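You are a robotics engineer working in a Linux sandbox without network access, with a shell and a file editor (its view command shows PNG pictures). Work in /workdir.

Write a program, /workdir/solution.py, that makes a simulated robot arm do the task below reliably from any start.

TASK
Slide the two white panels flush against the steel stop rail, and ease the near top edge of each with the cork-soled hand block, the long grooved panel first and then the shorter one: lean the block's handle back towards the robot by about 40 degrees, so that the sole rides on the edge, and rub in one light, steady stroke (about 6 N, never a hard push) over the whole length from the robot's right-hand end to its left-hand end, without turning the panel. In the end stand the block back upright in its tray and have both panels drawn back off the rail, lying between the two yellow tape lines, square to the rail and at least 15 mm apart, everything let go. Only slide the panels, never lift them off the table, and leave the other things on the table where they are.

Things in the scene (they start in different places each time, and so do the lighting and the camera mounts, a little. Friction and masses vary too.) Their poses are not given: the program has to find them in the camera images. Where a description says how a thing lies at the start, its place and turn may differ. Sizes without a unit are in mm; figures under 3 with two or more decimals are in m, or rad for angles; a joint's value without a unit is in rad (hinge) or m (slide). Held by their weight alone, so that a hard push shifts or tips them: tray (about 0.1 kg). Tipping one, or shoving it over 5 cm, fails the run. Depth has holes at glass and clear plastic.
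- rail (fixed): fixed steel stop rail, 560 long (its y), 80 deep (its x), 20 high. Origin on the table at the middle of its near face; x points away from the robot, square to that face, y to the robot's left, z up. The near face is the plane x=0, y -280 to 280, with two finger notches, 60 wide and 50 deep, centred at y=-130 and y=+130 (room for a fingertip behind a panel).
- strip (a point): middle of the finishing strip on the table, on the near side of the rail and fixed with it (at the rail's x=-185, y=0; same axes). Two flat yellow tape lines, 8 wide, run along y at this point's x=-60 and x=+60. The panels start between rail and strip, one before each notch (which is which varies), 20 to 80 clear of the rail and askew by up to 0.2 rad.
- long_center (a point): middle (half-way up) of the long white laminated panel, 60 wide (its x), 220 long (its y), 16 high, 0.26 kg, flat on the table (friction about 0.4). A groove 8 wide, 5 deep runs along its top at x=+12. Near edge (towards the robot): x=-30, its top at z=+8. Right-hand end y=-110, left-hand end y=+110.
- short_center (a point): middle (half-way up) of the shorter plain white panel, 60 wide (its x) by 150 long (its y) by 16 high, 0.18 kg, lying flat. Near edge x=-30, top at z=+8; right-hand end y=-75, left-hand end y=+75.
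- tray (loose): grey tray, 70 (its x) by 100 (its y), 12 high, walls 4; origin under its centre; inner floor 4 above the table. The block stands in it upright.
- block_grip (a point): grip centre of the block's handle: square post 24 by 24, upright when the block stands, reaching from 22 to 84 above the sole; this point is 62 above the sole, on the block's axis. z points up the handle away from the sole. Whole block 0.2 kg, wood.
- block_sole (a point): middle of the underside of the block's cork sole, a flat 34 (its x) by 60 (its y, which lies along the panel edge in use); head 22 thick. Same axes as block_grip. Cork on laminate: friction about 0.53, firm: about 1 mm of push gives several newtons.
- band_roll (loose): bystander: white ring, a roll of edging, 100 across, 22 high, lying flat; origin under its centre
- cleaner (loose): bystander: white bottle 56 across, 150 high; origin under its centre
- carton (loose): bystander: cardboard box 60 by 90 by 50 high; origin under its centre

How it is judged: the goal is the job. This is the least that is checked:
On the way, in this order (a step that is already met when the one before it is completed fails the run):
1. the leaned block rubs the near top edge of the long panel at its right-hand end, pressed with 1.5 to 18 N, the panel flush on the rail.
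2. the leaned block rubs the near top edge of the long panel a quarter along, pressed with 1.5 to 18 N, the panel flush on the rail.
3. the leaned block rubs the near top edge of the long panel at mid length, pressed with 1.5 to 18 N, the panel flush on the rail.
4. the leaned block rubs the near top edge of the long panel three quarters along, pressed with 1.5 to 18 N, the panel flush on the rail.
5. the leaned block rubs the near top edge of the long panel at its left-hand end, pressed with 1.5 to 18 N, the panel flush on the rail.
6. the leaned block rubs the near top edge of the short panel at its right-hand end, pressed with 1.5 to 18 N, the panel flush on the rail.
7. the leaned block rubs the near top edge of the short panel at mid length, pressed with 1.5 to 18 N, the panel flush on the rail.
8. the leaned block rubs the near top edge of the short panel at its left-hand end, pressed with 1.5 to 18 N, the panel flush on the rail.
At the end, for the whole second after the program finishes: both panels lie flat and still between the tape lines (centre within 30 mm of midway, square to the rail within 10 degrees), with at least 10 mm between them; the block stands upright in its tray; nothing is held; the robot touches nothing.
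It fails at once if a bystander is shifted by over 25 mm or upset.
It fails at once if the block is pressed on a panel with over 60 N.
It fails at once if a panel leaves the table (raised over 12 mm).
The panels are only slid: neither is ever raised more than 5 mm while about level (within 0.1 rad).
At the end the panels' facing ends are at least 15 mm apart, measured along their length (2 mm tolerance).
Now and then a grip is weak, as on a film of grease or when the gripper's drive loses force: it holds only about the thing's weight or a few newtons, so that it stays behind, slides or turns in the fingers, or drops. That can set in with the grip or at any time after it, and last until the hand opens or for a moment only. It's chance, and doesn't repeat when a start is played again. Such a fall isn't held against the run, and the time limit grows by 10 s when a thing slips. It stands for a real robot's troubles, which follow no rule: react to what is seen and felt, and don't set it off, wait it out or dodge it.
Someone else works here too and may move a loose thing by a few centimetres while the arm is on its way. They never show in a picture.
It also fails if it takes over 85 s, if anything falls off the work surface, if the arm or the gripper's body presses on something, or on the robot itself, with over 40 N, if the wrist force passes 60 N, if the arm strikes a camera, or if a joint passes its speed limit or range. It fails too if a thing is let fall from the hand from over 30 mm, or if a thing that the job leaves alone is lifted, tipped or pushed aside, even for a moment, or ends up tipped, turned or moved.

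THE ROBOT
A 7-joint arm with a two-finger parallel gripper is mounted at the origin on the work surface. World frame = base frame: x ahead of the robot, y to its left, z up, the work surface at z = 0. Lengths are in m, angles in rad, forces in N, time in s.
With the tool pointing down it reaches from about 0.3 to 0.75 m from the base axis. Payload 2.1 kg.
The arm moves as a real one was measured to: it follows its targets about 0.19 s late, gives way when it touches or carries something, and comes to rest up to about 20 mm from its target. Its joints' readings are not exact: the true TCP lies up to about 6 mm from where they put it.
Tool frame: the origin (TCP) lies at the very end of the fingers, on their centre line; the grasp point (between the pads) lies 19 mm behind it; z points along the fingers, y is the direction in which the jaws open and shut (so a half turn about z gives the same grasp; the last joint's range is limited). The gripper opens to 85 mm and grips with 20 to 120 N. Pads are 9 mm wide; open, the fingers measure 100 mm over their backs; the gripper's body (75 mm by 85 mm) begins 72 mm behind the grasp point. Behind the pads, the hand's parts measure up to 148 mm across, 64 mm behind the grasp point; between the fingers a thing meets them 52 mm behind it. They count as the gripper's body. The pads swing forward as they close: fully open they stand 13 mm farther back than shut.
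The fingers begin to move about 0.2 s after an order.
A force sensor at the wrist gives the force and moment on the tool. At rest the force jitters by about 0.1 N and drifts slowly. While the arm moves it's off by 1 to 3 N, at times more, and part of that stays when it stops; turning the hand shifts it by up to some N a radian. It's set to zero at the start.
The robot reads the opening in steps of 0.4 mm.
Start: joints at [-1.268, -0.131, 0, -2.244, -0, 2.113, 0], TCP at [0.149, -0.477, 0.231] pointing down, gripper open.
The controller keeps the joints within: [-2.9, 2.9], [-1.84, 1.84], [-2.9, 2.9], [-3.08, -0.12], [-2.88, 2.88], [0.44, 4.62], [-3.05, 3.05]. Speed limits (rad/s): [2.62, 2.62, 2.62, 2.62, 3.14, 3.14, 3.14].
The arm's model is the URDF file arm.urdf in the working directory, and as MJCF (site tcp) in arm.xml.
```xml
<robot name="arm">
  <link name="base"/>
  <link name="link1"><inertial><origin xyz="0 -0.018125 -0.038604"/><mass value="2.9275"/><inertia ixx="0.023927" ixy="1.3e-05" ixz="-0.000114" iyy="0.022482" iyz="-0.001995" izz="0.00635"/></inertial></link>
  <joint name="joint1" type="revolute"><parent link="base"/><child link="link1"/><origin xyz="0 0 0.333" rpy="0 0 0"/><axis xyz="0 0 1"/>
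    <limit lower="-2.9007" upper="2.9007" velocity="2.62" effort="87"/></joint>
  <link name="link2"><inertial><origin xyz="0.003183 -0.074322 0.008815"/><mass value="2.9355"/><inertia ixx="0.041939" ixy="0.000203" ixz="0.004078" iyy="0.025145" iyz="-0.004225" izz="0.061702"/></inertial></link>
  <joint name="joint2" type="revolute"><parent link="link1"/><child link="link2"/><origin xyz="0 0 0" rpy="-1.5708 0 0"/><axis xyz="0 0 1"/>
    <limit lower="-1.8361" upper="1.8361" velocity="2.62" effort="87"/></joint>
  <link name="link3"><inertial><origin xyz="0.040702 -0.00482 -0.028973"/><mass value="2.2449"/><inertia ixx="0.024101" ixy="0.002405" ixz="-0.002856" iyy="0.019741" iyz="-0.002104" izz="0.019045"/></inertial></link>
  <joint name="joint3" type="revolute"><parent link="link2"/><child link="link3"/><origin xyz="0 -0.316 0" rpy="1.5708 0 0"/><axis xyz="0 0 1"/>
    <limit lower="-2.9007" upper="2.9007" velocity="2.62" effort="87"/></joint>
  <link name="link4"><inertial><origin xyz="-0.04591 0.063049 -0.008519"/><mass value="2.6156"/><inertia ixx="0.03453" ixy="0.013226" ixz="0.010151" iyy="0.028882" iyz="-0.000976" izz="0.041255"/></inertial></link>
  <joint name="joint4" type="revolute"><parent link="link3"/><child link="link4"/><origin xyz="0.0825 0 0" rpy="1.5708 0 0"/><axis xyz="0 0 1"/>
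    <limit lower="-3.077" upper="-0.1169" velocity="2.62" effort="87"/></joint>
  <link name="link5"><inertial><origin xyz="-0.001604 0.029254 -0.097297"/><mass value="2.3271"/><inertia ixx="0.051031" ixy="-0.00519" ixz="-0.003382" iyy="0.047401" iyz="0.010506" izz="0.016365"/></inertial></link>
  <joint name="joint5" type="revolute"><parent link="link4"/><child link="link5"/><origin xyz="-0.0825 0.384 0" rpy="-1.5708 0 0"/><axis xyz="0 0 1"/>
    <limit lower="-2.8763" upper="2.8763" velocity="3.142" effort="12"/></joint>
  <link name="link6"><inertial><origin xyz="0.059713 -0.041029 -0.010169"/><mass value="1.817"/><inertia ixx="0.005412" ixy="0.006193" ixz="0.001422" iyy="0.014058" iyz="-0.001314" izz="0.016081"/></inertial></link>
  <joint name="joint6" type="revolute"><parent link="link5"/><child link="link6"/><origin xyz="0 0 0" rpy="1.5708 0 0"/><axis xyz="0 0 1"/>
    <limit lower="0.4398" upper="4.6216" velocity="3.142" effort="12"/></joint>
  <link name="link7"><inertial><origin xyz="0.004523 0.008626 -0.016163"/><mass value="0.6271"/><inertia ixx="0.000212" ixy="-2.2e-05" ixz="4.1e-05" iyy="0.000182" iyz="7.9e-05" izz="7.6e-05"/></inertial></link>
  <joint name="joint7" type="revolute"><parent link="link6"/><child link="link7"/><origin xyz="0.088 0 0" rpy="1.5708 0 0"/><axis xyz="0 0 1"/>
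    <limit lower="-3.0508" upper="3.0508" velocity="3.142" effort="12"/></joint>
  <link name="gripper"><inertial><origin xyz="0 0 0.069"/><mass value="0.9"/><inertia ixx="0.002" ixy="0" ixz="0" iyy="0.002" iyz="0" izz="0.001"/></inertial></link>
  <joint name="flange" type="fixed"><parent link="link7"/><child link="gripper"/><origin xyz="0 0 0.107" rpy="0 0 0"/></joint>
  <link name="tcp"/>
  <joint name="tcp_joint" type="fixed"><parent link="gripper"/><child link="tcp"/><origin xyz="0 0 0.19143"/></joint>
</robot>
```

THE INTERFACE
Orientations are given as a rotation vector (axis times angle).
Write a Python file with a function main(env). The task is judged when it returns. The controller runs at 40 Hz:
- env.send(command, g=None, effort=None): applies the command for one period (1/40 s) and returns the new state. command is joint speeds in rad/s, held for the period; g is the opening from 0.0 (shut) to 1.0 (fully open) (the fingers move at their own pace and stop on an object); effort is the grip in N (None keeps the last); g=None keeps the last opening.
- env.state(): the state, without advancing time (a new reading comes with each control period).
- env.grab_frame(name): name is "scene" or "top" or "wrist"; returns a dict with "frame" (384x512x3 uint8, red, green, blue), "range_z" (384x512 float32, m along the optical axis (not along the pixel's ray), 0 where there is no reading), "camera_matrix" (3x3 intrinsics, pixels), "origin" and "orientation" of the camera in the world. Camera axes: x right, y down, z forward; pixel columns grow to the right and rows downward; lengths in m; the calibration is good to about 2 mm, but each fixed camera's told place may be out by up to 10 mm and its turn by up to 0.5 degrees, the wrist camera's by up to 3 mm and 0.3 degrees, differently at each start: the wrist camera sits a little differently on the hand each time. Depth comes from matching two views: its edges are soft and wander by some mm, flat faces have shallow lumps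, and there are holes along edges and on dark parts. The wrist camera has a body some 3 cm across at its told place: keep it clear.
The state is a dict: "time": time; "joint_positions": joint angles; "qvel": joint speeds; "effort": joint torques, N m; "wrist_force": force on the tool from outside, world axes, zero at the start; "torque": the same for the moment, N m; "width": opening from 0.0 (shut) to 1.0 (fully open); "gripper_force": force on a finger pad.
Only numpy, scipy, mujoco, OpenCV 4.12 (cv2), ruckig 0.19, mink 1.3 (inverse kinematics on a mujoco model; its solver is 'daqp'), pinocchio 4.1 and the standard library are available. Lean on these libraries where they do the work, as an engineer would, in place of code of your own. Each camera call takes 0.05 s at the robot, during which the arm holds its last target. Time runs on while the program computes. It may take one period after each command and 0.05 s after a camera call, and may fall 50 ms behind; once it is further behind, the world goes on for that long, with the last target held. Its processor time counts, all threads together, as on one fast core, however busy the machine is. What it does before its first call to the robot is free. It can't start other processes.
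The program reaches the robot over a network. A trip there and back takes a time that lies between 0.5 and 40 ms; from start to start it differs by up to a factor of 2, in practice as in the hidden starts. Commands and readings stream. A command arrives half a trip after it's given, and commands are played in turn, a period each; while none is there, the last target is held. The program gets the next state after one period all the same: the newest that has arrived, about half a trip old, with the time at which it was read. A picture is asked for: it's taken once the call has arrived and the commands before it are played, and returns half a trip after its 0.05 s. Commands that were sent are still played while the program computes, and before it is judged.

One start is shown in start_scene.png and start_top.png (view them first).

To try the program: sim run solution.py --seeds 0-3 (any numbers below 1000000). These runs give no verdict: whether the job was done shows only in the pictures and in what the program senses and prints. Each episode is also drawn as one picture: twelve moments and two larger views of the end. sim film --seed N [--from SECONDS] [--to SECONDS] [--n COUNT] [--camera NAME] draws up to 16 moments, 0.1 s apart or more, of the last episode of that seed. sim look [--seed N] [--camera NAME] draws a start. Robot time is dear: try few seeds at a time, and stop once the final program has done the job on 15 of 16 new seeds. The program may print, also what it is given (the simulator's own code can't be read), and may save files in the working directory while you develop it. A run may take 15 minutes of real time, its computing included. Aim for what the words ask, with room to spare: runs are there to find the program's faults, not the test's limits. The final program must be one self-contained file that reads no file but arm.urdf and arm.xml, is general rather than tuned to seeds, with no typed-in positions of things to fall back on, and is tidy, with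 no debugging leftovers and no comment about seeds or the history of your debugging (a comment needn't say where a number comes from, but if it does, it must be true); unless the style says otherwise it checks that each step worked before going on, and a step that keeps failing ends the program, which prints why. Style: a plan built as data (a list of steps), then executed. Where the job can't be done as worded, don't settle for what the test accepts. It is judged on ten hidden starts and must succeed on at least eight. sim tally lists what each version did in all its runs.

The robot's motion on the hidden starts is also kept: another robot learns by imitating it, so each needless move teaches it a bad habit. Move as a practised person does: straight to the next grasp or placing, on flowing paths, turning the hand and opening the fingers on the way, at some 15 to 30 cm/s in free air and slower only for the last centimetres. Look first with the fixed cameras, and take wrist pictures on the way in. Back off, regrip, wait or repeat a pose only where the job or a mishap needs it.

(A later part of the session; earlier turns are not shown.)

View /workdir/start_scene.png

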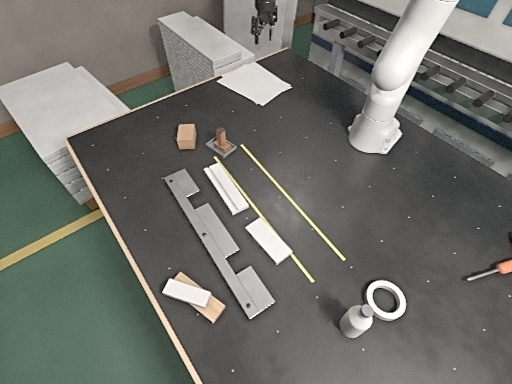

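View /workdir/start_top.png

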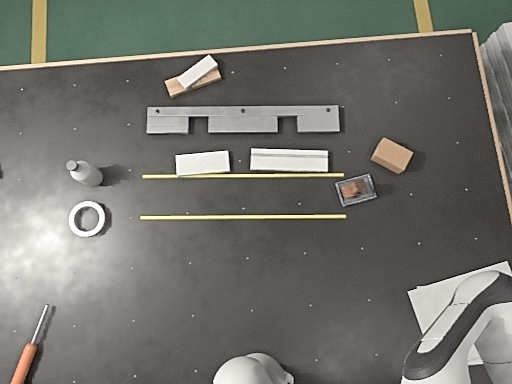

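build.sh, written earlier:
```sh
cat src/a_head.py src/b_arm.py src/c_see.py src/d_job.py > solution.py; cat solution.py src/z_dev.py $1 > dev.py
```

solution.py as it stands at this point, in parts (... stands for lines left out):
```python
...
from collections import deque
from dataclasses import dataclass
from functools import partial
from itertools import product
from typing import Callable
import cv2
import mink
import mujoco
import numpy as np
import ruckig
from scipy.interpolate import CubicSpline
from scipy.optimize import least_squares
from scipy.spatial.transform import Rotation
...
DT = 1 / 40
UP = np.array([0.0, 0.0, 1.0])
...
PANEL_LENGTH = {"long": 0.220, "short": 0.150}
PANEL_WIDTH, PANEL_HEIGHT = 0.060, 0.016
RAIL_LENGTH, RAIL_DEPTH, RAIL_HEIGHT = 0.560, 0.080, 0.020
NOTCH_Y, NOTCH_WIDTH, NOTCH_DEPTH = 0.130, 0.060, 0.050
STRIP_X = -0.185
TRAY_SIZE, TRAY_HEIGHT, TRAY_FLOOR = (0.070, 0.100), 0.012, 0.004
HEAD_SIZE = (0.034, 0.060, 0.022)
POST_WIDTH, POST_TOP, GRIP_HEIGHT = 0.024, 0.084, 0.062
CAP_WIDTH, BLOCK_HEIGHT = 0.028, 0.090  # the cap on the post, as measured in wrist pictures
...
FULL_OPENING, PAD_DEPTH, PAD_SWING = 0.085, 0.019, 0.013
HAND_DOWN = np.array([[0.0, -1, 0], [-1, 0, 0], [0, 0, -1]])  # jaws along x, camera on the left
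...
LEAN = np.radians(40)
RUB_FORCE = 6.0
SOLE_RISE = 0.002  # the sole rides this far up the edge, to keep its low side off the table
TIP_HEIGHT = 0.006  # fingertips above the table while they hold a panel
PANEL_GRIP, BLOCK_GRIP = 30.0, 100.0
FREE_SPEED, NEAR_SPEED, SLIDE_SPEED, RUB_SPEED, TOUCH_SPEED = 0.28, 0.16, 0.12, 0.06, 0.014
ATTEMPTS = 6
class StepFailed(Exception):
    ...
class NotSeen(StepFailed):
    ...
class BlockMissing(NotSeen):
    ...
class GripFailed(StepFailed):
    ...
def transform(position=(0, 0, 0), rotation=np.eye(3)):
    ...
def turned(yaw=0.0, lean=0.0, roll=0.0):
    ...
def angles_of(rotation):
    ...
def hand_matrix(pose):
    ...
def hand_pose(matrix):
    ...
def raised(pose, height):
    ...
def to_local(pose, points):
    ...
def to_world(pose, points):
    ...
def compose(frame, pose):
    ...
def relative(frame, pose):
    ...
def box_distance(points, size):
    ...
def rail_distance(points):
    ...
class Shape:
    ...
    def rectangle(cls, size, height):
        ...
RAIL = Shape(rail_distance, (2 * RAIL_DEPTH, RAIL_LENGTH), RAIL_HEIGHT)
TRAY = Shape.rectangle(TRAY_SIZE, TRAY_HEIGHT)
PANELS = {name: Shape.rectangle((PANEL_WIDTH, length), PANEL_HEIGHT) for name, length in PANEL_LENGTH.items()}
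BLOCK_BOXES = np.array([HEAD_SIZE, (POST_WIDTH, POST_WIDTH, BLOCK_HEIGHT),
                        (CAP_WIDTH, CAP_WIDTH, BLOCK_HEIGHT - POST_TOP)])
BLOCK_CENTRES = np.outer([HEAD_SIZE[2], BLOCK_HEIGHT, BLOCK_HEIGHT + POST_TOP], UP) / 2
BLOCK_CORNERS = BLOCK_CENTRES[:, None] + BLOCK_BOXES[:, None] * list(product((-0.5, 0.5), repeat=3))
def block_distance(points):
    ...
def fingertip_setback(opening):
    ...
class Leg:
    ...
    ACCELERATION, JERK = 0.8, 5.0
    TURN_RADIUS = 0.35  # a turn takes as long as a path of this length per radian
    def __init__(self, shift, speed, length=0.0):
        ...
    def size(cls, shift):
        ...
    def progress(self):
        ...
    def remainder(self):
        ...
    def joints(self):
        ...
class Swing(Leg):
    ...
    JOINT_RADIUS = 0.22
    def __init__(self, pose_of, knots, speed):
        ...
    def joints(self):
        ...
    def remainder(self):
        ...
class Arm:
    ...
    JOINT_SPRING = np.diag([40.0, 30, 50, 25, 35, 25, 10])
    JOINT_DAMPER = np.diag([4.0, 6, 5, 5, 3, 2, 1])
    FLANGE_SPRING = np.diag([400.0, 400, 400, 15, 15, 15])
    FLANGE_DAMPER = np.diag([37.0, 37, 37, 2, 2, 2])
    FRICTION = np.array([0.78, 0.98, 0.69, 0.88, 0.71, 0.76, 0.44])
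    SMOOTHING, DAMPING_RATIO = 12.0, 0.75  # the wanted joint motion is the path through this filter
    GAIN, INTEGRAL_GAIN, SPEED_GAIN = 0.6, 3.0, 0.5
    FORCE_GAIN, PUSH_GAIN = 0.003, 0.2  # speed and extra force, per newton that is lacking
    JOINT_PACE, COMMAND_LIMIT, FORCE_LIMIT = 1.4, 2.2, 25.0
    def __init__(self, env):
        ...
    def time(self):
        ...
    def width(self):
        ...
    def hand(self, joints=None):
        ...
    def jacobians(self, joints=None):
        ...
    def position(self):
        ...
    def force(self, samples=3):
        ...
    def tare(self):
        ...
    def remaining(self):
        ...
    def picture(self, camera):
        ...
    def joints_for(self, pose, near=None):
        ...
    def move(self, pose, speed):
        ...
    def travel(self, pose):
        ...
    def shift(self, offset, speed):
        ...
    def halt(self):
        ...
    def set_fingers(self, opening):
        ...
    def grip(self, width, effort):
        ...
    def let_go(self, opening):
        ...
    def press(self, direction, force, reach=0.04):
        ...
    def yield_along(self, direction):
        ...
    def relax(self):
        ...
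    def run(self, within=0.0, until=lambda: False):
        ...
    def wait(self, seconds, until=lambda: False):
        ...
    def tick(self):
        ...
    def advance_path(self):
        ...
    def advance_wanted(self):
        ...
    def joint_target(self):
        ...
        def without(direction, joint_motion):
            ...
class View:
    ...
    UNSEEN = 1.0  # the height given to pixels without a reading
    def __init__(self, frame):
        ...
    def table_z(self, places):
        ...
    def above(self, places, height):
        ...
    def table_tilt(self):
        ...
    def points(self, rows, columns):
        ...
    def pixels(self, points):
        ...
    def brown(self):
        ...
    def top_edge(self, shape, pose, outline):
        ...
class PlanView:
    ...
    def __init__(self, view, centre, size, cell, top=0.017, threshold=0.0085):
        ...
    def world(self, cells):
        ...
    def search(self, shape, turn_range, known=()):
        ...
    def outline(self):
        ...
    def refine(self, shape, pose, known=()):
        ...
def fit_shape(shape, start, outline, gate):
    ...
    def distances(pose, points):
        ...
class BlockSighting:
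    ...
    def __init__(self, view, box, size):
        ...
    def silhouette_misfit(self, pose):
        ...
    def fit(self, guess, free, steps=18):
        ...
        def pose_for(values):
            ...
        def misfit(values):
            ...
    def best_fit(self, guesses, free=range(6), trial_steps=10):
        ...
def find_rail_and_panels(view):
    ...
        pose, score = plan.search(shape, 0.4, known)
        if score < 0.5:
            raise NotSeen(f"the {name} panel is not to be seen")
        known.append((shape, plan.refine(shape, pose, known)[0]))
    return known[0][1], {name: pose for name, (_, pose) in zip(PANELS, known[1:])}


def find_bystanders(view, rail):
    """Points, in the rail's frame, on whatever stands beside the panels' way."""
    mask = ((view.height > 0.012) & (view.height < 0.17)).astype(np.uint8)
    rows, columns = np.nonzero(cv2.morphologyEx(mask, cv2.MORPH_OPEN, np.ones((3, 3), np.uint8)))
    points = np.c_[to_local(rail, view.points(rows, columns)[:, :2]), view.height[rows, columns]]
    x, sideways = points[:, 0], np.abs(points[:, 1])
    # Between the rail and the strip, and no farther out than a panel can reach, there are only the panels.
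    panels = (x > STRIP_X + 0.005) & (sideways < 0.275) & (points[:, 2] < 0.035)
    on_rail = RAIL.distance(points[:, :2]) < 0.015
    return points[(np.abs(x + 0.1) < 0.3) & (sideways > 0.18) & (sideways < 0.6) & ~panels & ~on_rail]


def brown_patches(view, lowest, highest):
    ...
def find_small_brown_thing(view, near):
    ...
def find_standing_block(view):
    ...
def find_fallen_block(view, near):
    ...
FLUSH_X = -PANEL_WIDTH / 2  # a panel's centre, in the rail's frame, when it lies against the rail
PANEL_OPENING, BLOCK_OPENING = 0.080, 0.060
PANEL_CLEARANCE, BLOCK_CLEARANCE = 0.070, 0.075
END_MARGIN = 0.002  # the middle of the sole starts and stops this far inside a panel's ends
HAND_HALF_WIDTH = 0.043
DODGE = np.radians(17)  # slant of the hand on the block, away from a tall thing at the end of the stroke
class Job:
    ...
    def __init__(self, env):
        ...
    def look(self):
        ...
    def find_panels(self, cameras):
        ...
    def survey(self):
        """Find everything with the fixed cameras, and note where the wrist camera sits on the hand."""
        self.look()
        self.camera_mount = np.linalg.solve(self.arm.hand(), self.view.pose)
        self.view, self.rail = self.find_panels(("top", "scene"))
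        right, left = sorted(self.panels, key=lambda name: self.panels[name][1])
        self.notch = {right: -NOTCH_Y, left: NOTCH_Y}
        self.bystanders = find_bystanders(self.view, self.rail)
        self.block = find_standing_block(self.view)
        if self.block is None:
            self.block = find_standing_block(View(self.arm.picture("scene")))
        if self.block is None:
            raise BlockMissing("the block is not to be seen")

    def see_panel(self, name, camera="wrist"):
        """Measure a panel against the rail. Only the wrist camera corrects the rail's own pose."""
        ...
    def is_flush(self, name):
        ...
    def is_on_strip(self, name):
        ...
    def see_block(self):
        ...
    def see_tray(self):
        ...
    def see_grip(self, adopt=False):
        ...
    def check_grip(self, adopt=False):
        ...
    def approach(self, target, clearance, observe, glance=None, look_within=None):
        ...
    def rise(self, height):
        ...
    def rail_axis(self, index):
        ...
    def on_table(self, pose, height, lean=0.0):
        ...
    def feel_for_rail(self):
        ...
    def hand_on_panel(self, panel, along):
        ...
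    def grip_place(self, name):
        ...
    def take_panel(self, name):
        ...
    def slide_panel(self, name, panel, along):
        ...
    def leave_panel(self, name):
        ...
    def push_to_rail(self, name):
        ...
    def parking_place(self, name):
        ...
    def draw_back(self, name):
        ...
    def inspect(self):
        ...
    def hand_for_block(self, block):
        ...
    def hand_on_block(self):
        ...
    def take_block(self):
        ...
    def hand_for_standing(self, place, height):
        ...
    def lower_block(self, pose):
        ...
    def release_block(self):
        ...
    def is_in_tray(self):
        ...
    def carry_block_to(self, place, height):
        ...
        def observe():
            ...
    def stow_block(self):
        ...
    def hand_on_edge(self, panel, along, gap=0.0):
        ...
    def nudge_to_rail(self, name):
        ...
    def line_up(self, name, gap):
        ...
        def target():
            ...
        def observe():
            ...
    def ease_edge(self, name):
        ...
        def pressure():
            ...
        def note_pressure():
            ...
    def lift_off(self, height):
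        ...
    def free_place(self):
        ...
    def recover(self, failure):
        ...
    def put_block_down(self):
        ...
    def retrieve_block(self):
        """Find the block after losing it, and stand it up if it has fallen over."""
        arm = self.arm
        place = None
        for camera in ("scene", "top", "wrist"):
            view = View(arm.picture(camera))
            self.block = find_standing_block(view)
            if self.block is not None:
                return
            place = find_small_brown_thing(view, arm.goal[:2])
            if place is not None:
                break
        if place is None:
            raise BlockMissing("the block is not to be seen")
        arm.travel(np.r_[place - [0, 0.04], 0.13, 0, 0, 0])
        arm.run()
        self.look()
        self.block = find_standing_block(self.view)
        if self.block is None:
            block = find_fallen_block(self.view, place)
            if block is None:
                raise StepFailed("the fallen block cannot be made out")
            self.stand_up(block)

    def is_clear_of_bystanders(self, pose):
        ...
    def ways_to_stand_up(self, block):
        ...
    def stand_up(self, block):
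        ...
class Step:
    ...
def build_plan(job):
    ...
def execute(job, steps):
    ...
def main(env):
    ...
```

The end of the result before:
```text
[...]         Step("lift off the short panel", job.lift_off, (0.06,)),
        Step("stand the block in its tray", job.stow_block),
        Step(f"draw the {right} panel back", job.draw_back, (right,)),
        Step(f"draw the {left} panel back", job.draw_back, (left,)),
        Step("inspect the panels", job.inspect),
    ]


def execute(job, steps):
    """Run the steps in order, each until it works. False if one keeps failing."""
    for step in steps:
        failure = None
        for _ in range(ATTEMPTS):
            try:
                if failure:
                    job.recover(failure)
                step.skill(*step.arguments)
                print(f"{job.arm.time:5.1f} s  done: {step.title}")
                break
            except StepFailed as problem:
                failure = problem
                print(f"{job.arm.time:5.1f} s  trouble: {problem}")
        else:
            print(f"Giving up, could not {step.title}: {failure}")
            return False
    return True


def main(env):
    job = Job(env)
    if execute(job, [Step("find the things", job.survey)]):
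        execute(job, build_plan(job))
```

```bash
cd /workdir && export OMP_NUM_THREADS=1 OPENBLAS_NUM_THREADS=1 && sed -i 's/DODGE/GRIP_SLANT/g' src/d_job.py && sh build.sh && sim run dev.py --seeds 10-11 | grep -v 'drawn\|printed'; python audit.py 2; awk 'length>120 {print FILENAME": "FNR": "$0}' src/[a-d]_*.py; python -m pyflakes solution.py
```

```text
seed 10: ran (47.05 s, 0.21 s of it while the program computed)
  peaks (forces smoothed over 0.04 s; joint_speed as a share of its limit): {'wrist_N': 7.46, 'joint_speed': 0.48}
      0.1 s  done: find the things
      6.7 s  done: slide the long panel to the rail
     11.8 s  done: slide the short panel to the rail
     16.2 s  done: take the block
    the long edge was rubbed with 6.0 N (4.2 to 7.6)
     23.5 s  done: ease the long panel's edge
     23.8 s  done: lift off the long panel
    the short edge was rubbed with 6.2 N (4.7 to 7.8)
     29.1 s  done: ease the short panel's edge
     29.6 s  done: lift off the short panel
     34.5 s  done: stand the block in its tray
     39.8 s  done: draw the long panel back
     45.1 s  done: draw the short panel back
     45.6 s  done: inspect the panels
    log 29039
seed 11: ran (49.05 s, 0.16 s of it while the program computed)
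  peaks (forces smoothed over 0.04 s; joint_speed as a share of its limit): {'wrist_N': 8.7, 'joint_speed': 0.55}
      0.1 s  done: find the things
      6.0 s  done: slide the short panel to the rail
     11.3 s  done: slide the long panel to the rail
     16.1 s  done: take the block
    the long edge was rubbed with 5.9 N (5.0 to 9.6)
     24.2 s  done: ease the long panel's edge
     24.6 s  done: lift off the long panel
    the short edge was rubbed with 6.4 N (5.2 to 8.4)
     31.3 s  done: ease the short panel's edge
     31.8 s  done: lift off the short panel
     36.2 s  done: stand the block in its tray
     41.9 s  done: draw the short panel back
     47.2 s  done: draw the long panel back
     47.6 s  done: inspect the panels
    log 25806
2 run
29039 lift [1.1 1.  0.  0.4 0.5] strokes [ 1.3 -1.8  3.4  6.3 -1.9 39.4] [ 1.7 -1.6  4.1  5.8 -0.2 39.7] cam-bottle 15 moved [1.1 1.7 7. ] {'carton': 2.4, 'bottle': 7.8}
      t 29.1 cam [507.8 385.8 180.1] bottle [522.2 398.4] in rail [-180.8  288.2] rail [676.7  95.4 -88.8] {'carton': array([ -56.1, -509.9]), 'ring': array([-256.8,  260.7])}
25806 lift [0.9 0.9 0.4 0.5] strokes [18.6 15.8  1.6  2.9  3.5 42.9] [17.9 14.9  1.6  3.5  2.7 43. ] cam-bottle 50 moved [4.5 2.2 4.9] {'bottle': 52.2, 'carton': 5.3}
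      t 24.3 cam [445.8 327.4 190.6] bottle [515.5 365.3] in rail [-124.   308.1] rail [ 604.9   45.4 -110.2] {'carton': array([ -31.5, -436.6]), 'ring': array([-246.7,  320.3])}
src/c_see.py: 178:         behind = cv2.erode(np.where(beside, view.depth, np.float32(9)), window) > cv2.dilate(view.depth * core, window) - 0.025
src/c_see.py: 258:     points, labels, areas = view.points(rows, columns), labels[rows, columns], (view.depth[rows, columns] / view.focal) ** 2
src/d_job.py: 185:         return hand_pose(self.on_table(place, TIP_HEIGHT - fingertip_setback(PANEL_WIDTH)) @ transform(rotation=HAND_DOWN))
```

```bash
cd /workdir && cat audit.py; ls -t pics | head; sim film --seed 11 --from 14 --to 37 --n 12
```

```text
exec(open('solution.py').read())
from kin import fk
import pickle,sys,glob,os
np.set_printoptions(precision=1,suppress=True,linewidth=200)
def blobs(v):
    m=cv2.morphologyEx(((v.height>.013)&(v.height<.17)&(v.depth>0)).astype('u1'),cv2.MORPH_OPEN,np.ones((2,2),'u1'));n,l=cv2.connectedComponents(m);o={}
    for i in range(1,n):
        P=v.points(*np.nonzero(l==i));h=v.height[l==i]
        if len(P)<80: continue
        c=P[:,:2].mean(0);hh=np.percentile(h,80);br=v.brown()[l==i].mean()
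        if not(.3<c[0]<.8 and .25<abs(c[1])<.62): continue
        if c[1]>0 and hh>.09:o['bottle']=P[h>.1,:2].mean(0)
        elif c[1]>.33 and hh<.03 and np.ptp(P[:,1])<.13:o['ring']=c
        elif c[1]<0 and .044<hh<.057 and br>.5 and len(P)>500*(1.2/v.origin[2])**-2*(v.focal/419)**2*.6:o['carton']=c
    return o
for fn in sorted(glob.glob('data/run_*'),key=os.path.getmtime)[-int(sys.argv[1]):]:
    log,pics=pickle.load(open(fn,'rb'));g=lambda k:np.array([l[0][k] for l in log]);t=g('time');K=[fk(q) for q in g('joint_positions')];P=np.array([k[0] for k in K]);Z=np.array([k[1][:,2] for k in K]);X=np.array([k[1][:,0] for k in K])
    held=(g('gripper_force')>1)&(g('width')>.6);e=np.flatnonzero(np.diff(held.astype(int)));lift=[(P[a+1:b+1,2].max()-P[a+1,2])*1e3 for a,b in zip(e[::2],e[1::2])]
    rub=np.array([bool(l[5]) and l[5][0][0]>.3 for l in log]);e=np.flatnonzero(np.diff(rub.astype(int)));S=P+.043*Z
    notes=[n.replace('[',' ').replace(']',' ').split() for n in open(fn.replace('run_','notes_').replace('pkl','txt'))];st=[]
    for a,b in zip(e[::2],e[1::2]):
        w=[w for w in notes if w[1]=='panel' and w[2]=='wrist' and float(w[0])<t[a]][-1];rail=np.array(w[8:11],float);pl=np.array(w[12:15],float);L=PANEL_LENGTH[w[3]]/2
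        s=to_local(rail,S[a:b+2,:2]);z=S[a:b+2,2]-np.c_[S[a:b+2,:2],np.ones(b+2-a)]@pl;u=(s[:,0]+.06)*np.cos(LEAN)+(z-.016)*np.sin(LEAN);n=-(s[:,0]+.06)*np.sin(LEAN)+(z-.016)*np.cos(LEAN)
        st.append(np.r_[(s[30,1]-float(w[5])+L)*1e3,(s[-1,1]-float(w[5])-L)*1e3,u[40:].min()*1e3,u[40:].max()*1e3,n[60]*1e3,np.degrees(np.arccos(-Z[b,2]))])
    v=View([p for p in pics if p[1]=='top'][0][2]);b0=blobs(v);cam=P-.171*Z-.074*X
    d=np.hypot(np.maximum(np.linalg.norm(cam[:,:2]-b0['bottle'],axis=1)-.028,0),np.maximum(cam[:,2]-.15,0)).min()-.015
    r,p=find_rail_and_panels(v);mv=[np.abs(relative(r,p[k])[:2]-np.array([w for w in notes if w[1]=='panel' and w[3]==k][0][4:6],float)).max()*1e3 for k in p]
    bl=[np.array(w[3:5] if w[2]=='(array(' else 0,dtype=object) for w in notes if w[1]=='find_standing_block'][:2];mv.append(np.abs(np.diff([[float(x.strip(',')) for x in [y for y in w if y not in(',',)][3:5]] for w in notes if w[1]=='find_standing_block'][:2],axis=0)).max())
    end=''
    if pics[-1][1]=='top':
        b1=blobs(View(pics[-1][2]));end={k:round(float(np.linalg.norm(b1[k]-b0[k])*1e3),1) for k in b0 if k in b1}
    print(fn[9:14],'lift',np.array(lift),'strokes',*st,'cam-bottle %.0f'%(d*1e3),'moved',np.array(mv),end)
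    dd=np.hypot(np.maximum(np.linalg.norm(cam[:,:2]-b0['bottle'],axis=1)-.028,0),np.maximum(cam[:,2]-.15,0));i=dd.argmin();print('      t %.1f'%t[i],'cam',cam[i]*1e3,'bottle',b0['bottle']*1e3,'in rail',to_local(r,b0['bottle'])*1e3,'rail',r*1e3,{k:to_local(r,b0[k])*1e3 for k in ('carton','ring') if k in b0})
film_39_11.png
film_39_10.png
film_37_17.png
film_37_16.png
film_37_15.png
film_37_14.png
film_37_13.png
film_37_12.png
film_37_11.png
film_37_10.png
picture: /workdir/pics/part_2_11.png
```

View /workdir/pics/film_39_11.png

View /workdir/pics/part_2_11.png

```bash
cd /workdir && python -c "
import pickle,cv2,numpy as np
log,pics=pickle.load(open('data/run_25806.pkl','rb'))
T=[p[2]['frame'] for p in pics if p[1]=='top'];S=[p[2]['frame'] for p in pics if p[1]=='scene']
cv2.imwrite('m.png',cv2.resize(np.vstack([np.hstack([T[0],T[-1]]),np.hstack([S[0],S[-1]])]),None,fx=1.5,fy=1.5)[...,::-1])"
```

View /workdir/m.png

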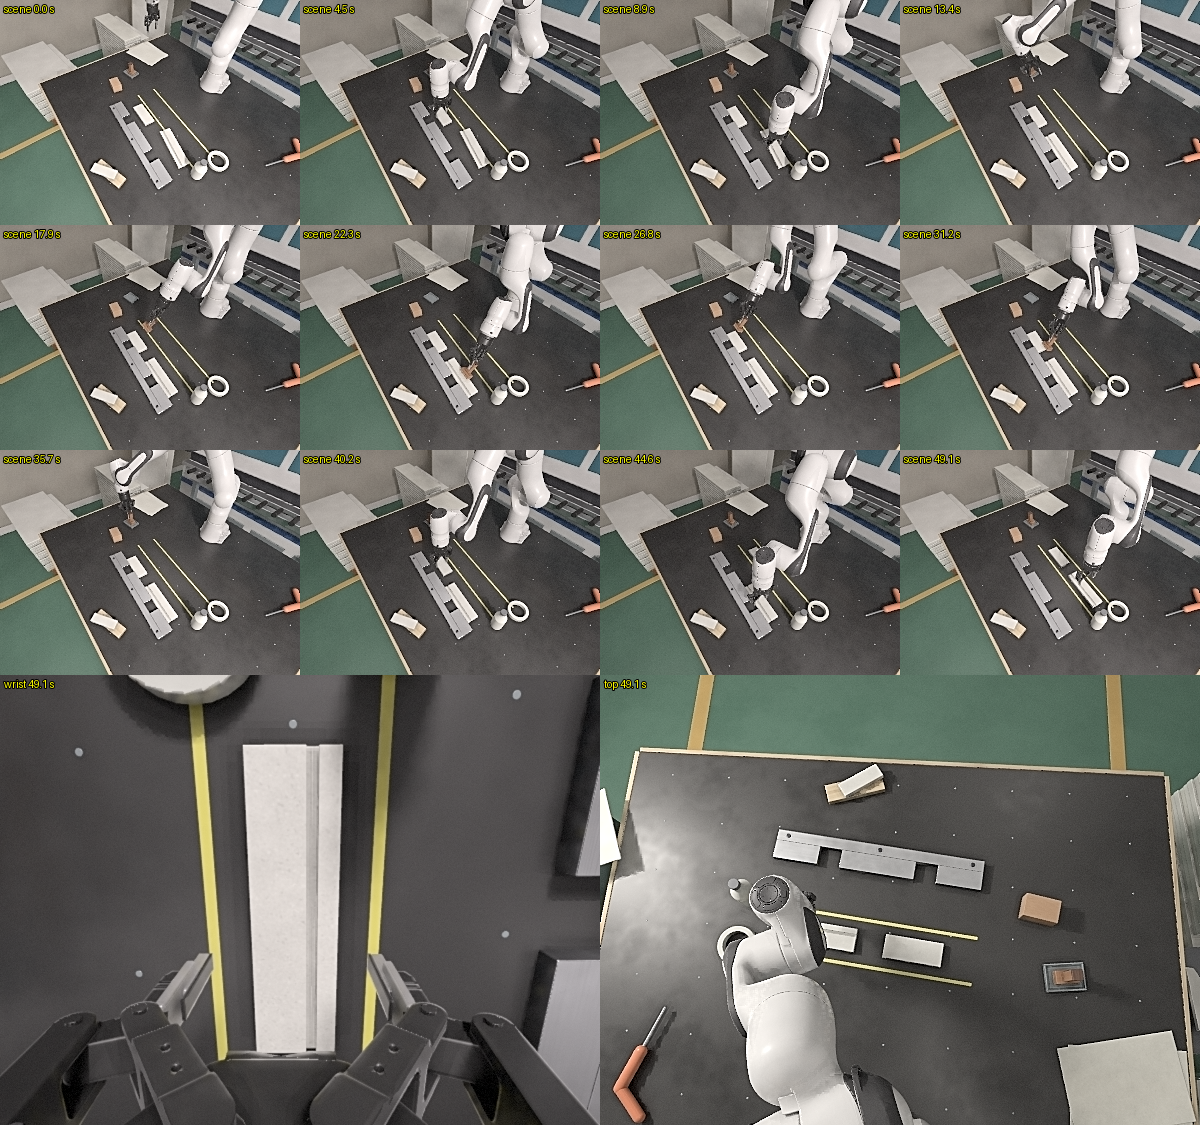

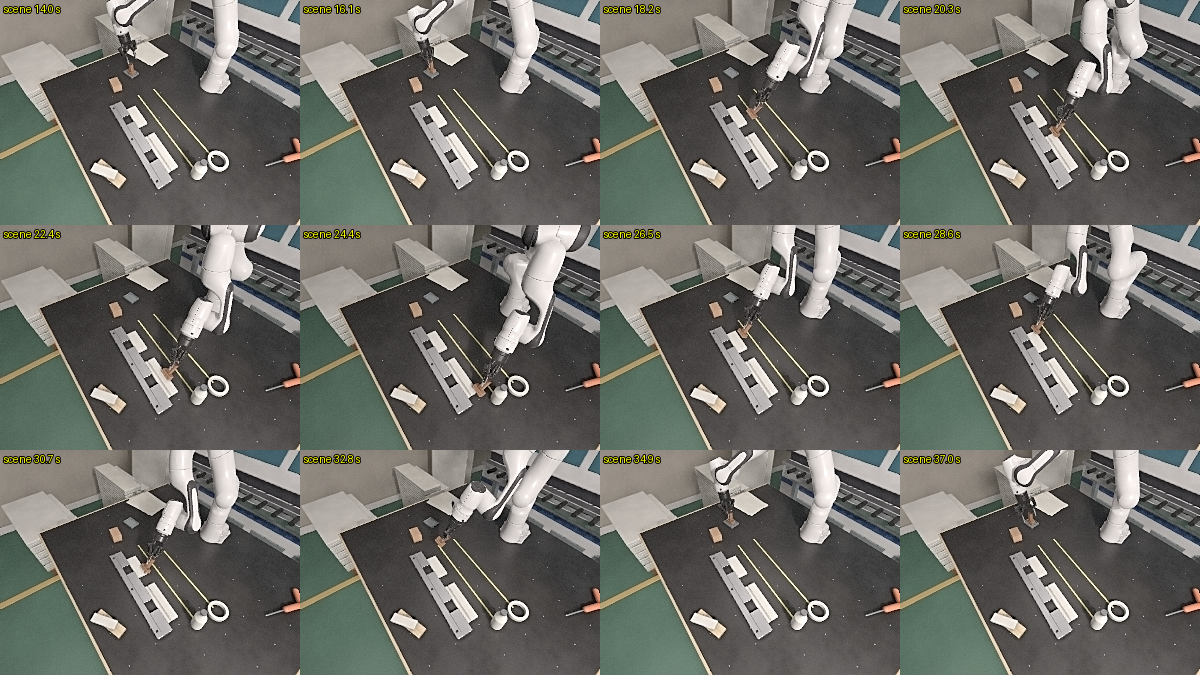

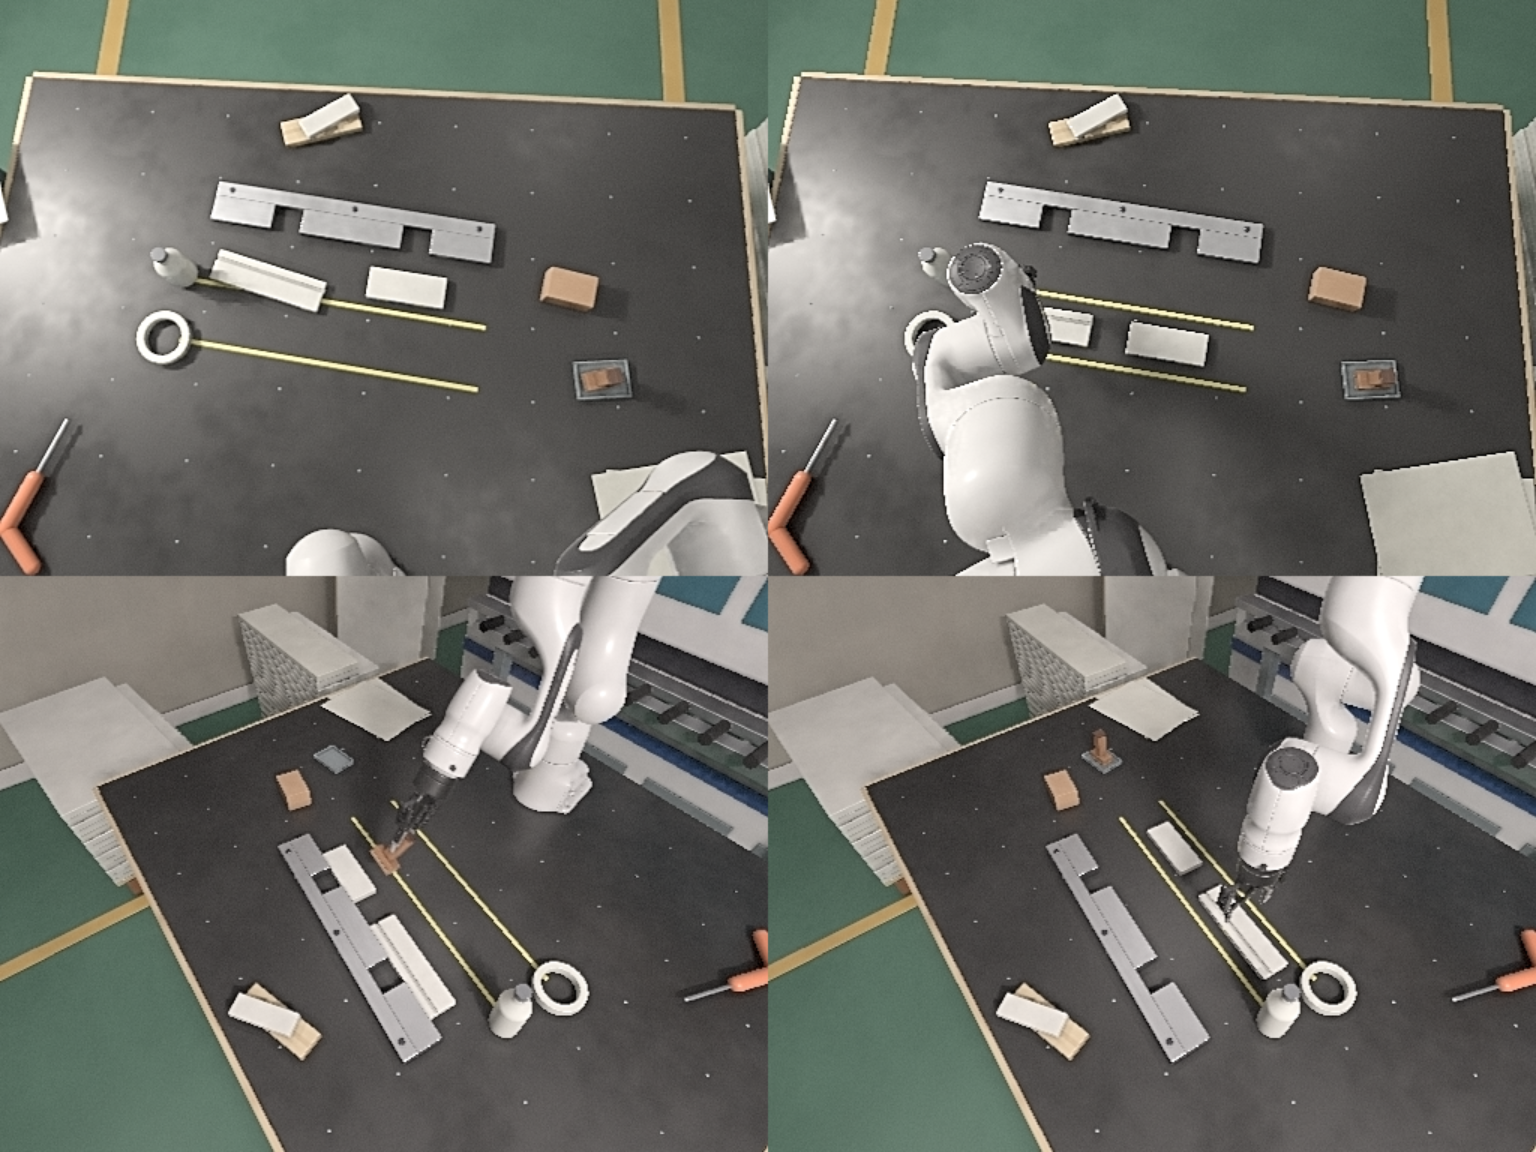

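```bash
cd /workdir && export OMP_NUM_THREADS=1 OPENBLAS_NUM_THREADS=1 && cat ed.py faults.txt && python - <<'E'
def sub(f,a,b):
    s=open('src/'+f).read(); assert s.count(a)==1,(f,a,s.count(a)); open('src/'+f,'w').write(s.replace(a,b))
sub('c_see.py',"""        behind = cv2.erode(np.where(beside, view.depth, np.float32(9)), window) > cv2.dilate(view.depth * core, window) - 0.025
""","""        nearest_beside = cv2.erode(np.where(beside, view.depth, np.float32(9)), window)
        behind = nearest_beside > cv2.dilate(view.depth * core, window) - 0.025
""")
sub('c_see.py',"""    points, labels, areas = view.points(rows, columns), labels[rows, columns], (view.depth[rows, columns] / view.focal) ** 2
""","""    points, labels = view.points(rows, columns), labels[rows, columns]
    areas = (view.depth[rows, columns] / view.focal) ** 2
""")
sub('d_job.py',"""        return hand_pose(self.on_table(place, TIP_HEIGHT - fingertip_setback(PANEL_WIDTH)) @ transform(rotation=HAND_DOWN))
""","""        height = TIP_HEIGHT - fingertip_setback(PANEL_WIDTH)
        return hand_pose(self.on_table(place, height) @ transform(rotation=HAND_DOWN))
""")
sub('d_job.py',"""        self.bystanders = find_bystanders(self.view, self.rail)
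""","")
sub('d_job.py',"""            raise BlockMissing("the block is not to be seen")

    def see_panel""","""            raise BlockMissing("the block is not to be seen")
        self.bystanders = find_bystanders(self.view, self.rail, self.block)

    def see_panel""")
sub('c_see.py','def find_bystanders(view, rail):','def find_bystanders(view, rail, block):')
sub('c_see.py',"""    return points[(np.abs(x + 0.1) < 0.3) & (sideways > 0.18) & (sideways < 0.6) & ~panels & ~on_rail]""",
"""    on_block = np.linalg.norm(points[:, :2] - to_local(rail, block[:2, 3]), axis=1) < 0.045
    return points[(np.abs(x + 0.1) < 0.3) & (sideways > 0.18) & (sideways < 0.6) & ~(panels | on_rail | on_block)]""")
E
sh build.sh; awk 'length>120' solution.py
python - <<'E'
import re,ast,collections
s=open('/workdir/solution.py').read()
c=collections.Counter(re.findall(r'[A-Za-z_]\w*',s))
t=ast.parse(s);names=set()
for n in ast.walk(t):
    if isinstance(n,(ast.FunctionDef,ast.ClassDef)):names.add(n.name)
    if isinstance(n,ast.Name) and isinstance(n.ctx,ast.Store):names.add(n.id)
    if isinstance(n,ast.Attribute) and isinstance(n.ctx,ast.Store):names.add(n.attr)
    if isinstance(n,ast.alias):names.add(n.name)
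print([n for n in names if c[n]<2])
E
cat src/fault.py
```

```text
def sub(f,a,b):
    f='src/'+f;s=open(f).read();assert s.count(a)==1,(s.count(a),a);open(f,'w').write(s.replace(a,b))
def cut(f,a,b,new):
    f='src/'+f;s=open(f).read();i=s.index(a);j=s.index(b,i);open(f,'w').write(s[:i]+new+s[j:])
{'27366':('drop',15.0),'25121':('grease',2.0),'26614':('drop',1.6),'27871':('drop',1.3)}
['max_jerk', 'numpy', 'max_acceleration', 'max_velocity', 'current_position', 'target_position']

FAULTS = eval(open('faults.txt').read())
class Faulty:
    def __init__(s, env): s.e = env; s.kind = None; s.t0 = None; s.g = None; s.done = False; s.last = None
    def state(s): return s.fake(s.e.state())
    def grab_frame(s, n):
        f = s.e.grab_frame(n)
        if n == 'top' and s.kind is None: s.kind, s.delay = FAULTS.get('%05d' % (f['origin'][0] * 1e5), ('none', 0)); print('FAULT', s.kind, s.delay)
        return f
    def fake(s, st):
        s.last = st
        if s.g is not None and st['width'] > .2: st = dict(st, gripper_force=97.)
        return st
    def send(s, c, g, e):
        t = s.last['time']
        if s.t0 is None and s.last['gripper_force'] > 80: s.t0 = t
        if s.t0 and not s.done and t > s.t0 + s.delay:
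            if s.kind == 'drop':
                g = .5
                if t > s.t0 + s.delay + .4: s.done = True
            if s.kind == 'grease':
                if g > 0: s.done = True; s.g = None
                else:
                    if s.g is None: s.g = .0228
                    s.g += np.clip((s.last['gripper_force'] - 2.) * 1.5e-6, -2e-6, 3e-5); g = s.g / .085
        return s.fake(s.e.send(c, g, e))
_m2 = main; _bp = build_plan
def main(env):
    global ENV
    ENV = Faulty(env); _m2(ENV)
def build_plan(job):
    p = _bp(job)
    if ENV.kind == 'moved':
        def mess():
            for n in job.panels:
                a = job.take_panel(n); job.slide_panel(n, [-.06, job.notch[n] + ENV.delay, .12], a); job.arm.run(); job.leave_panel(n); job.panels[n] = np.array([-.03, job.notch[n], 0])
        p[:2] = [Step('mess', mess)]
    return p
```

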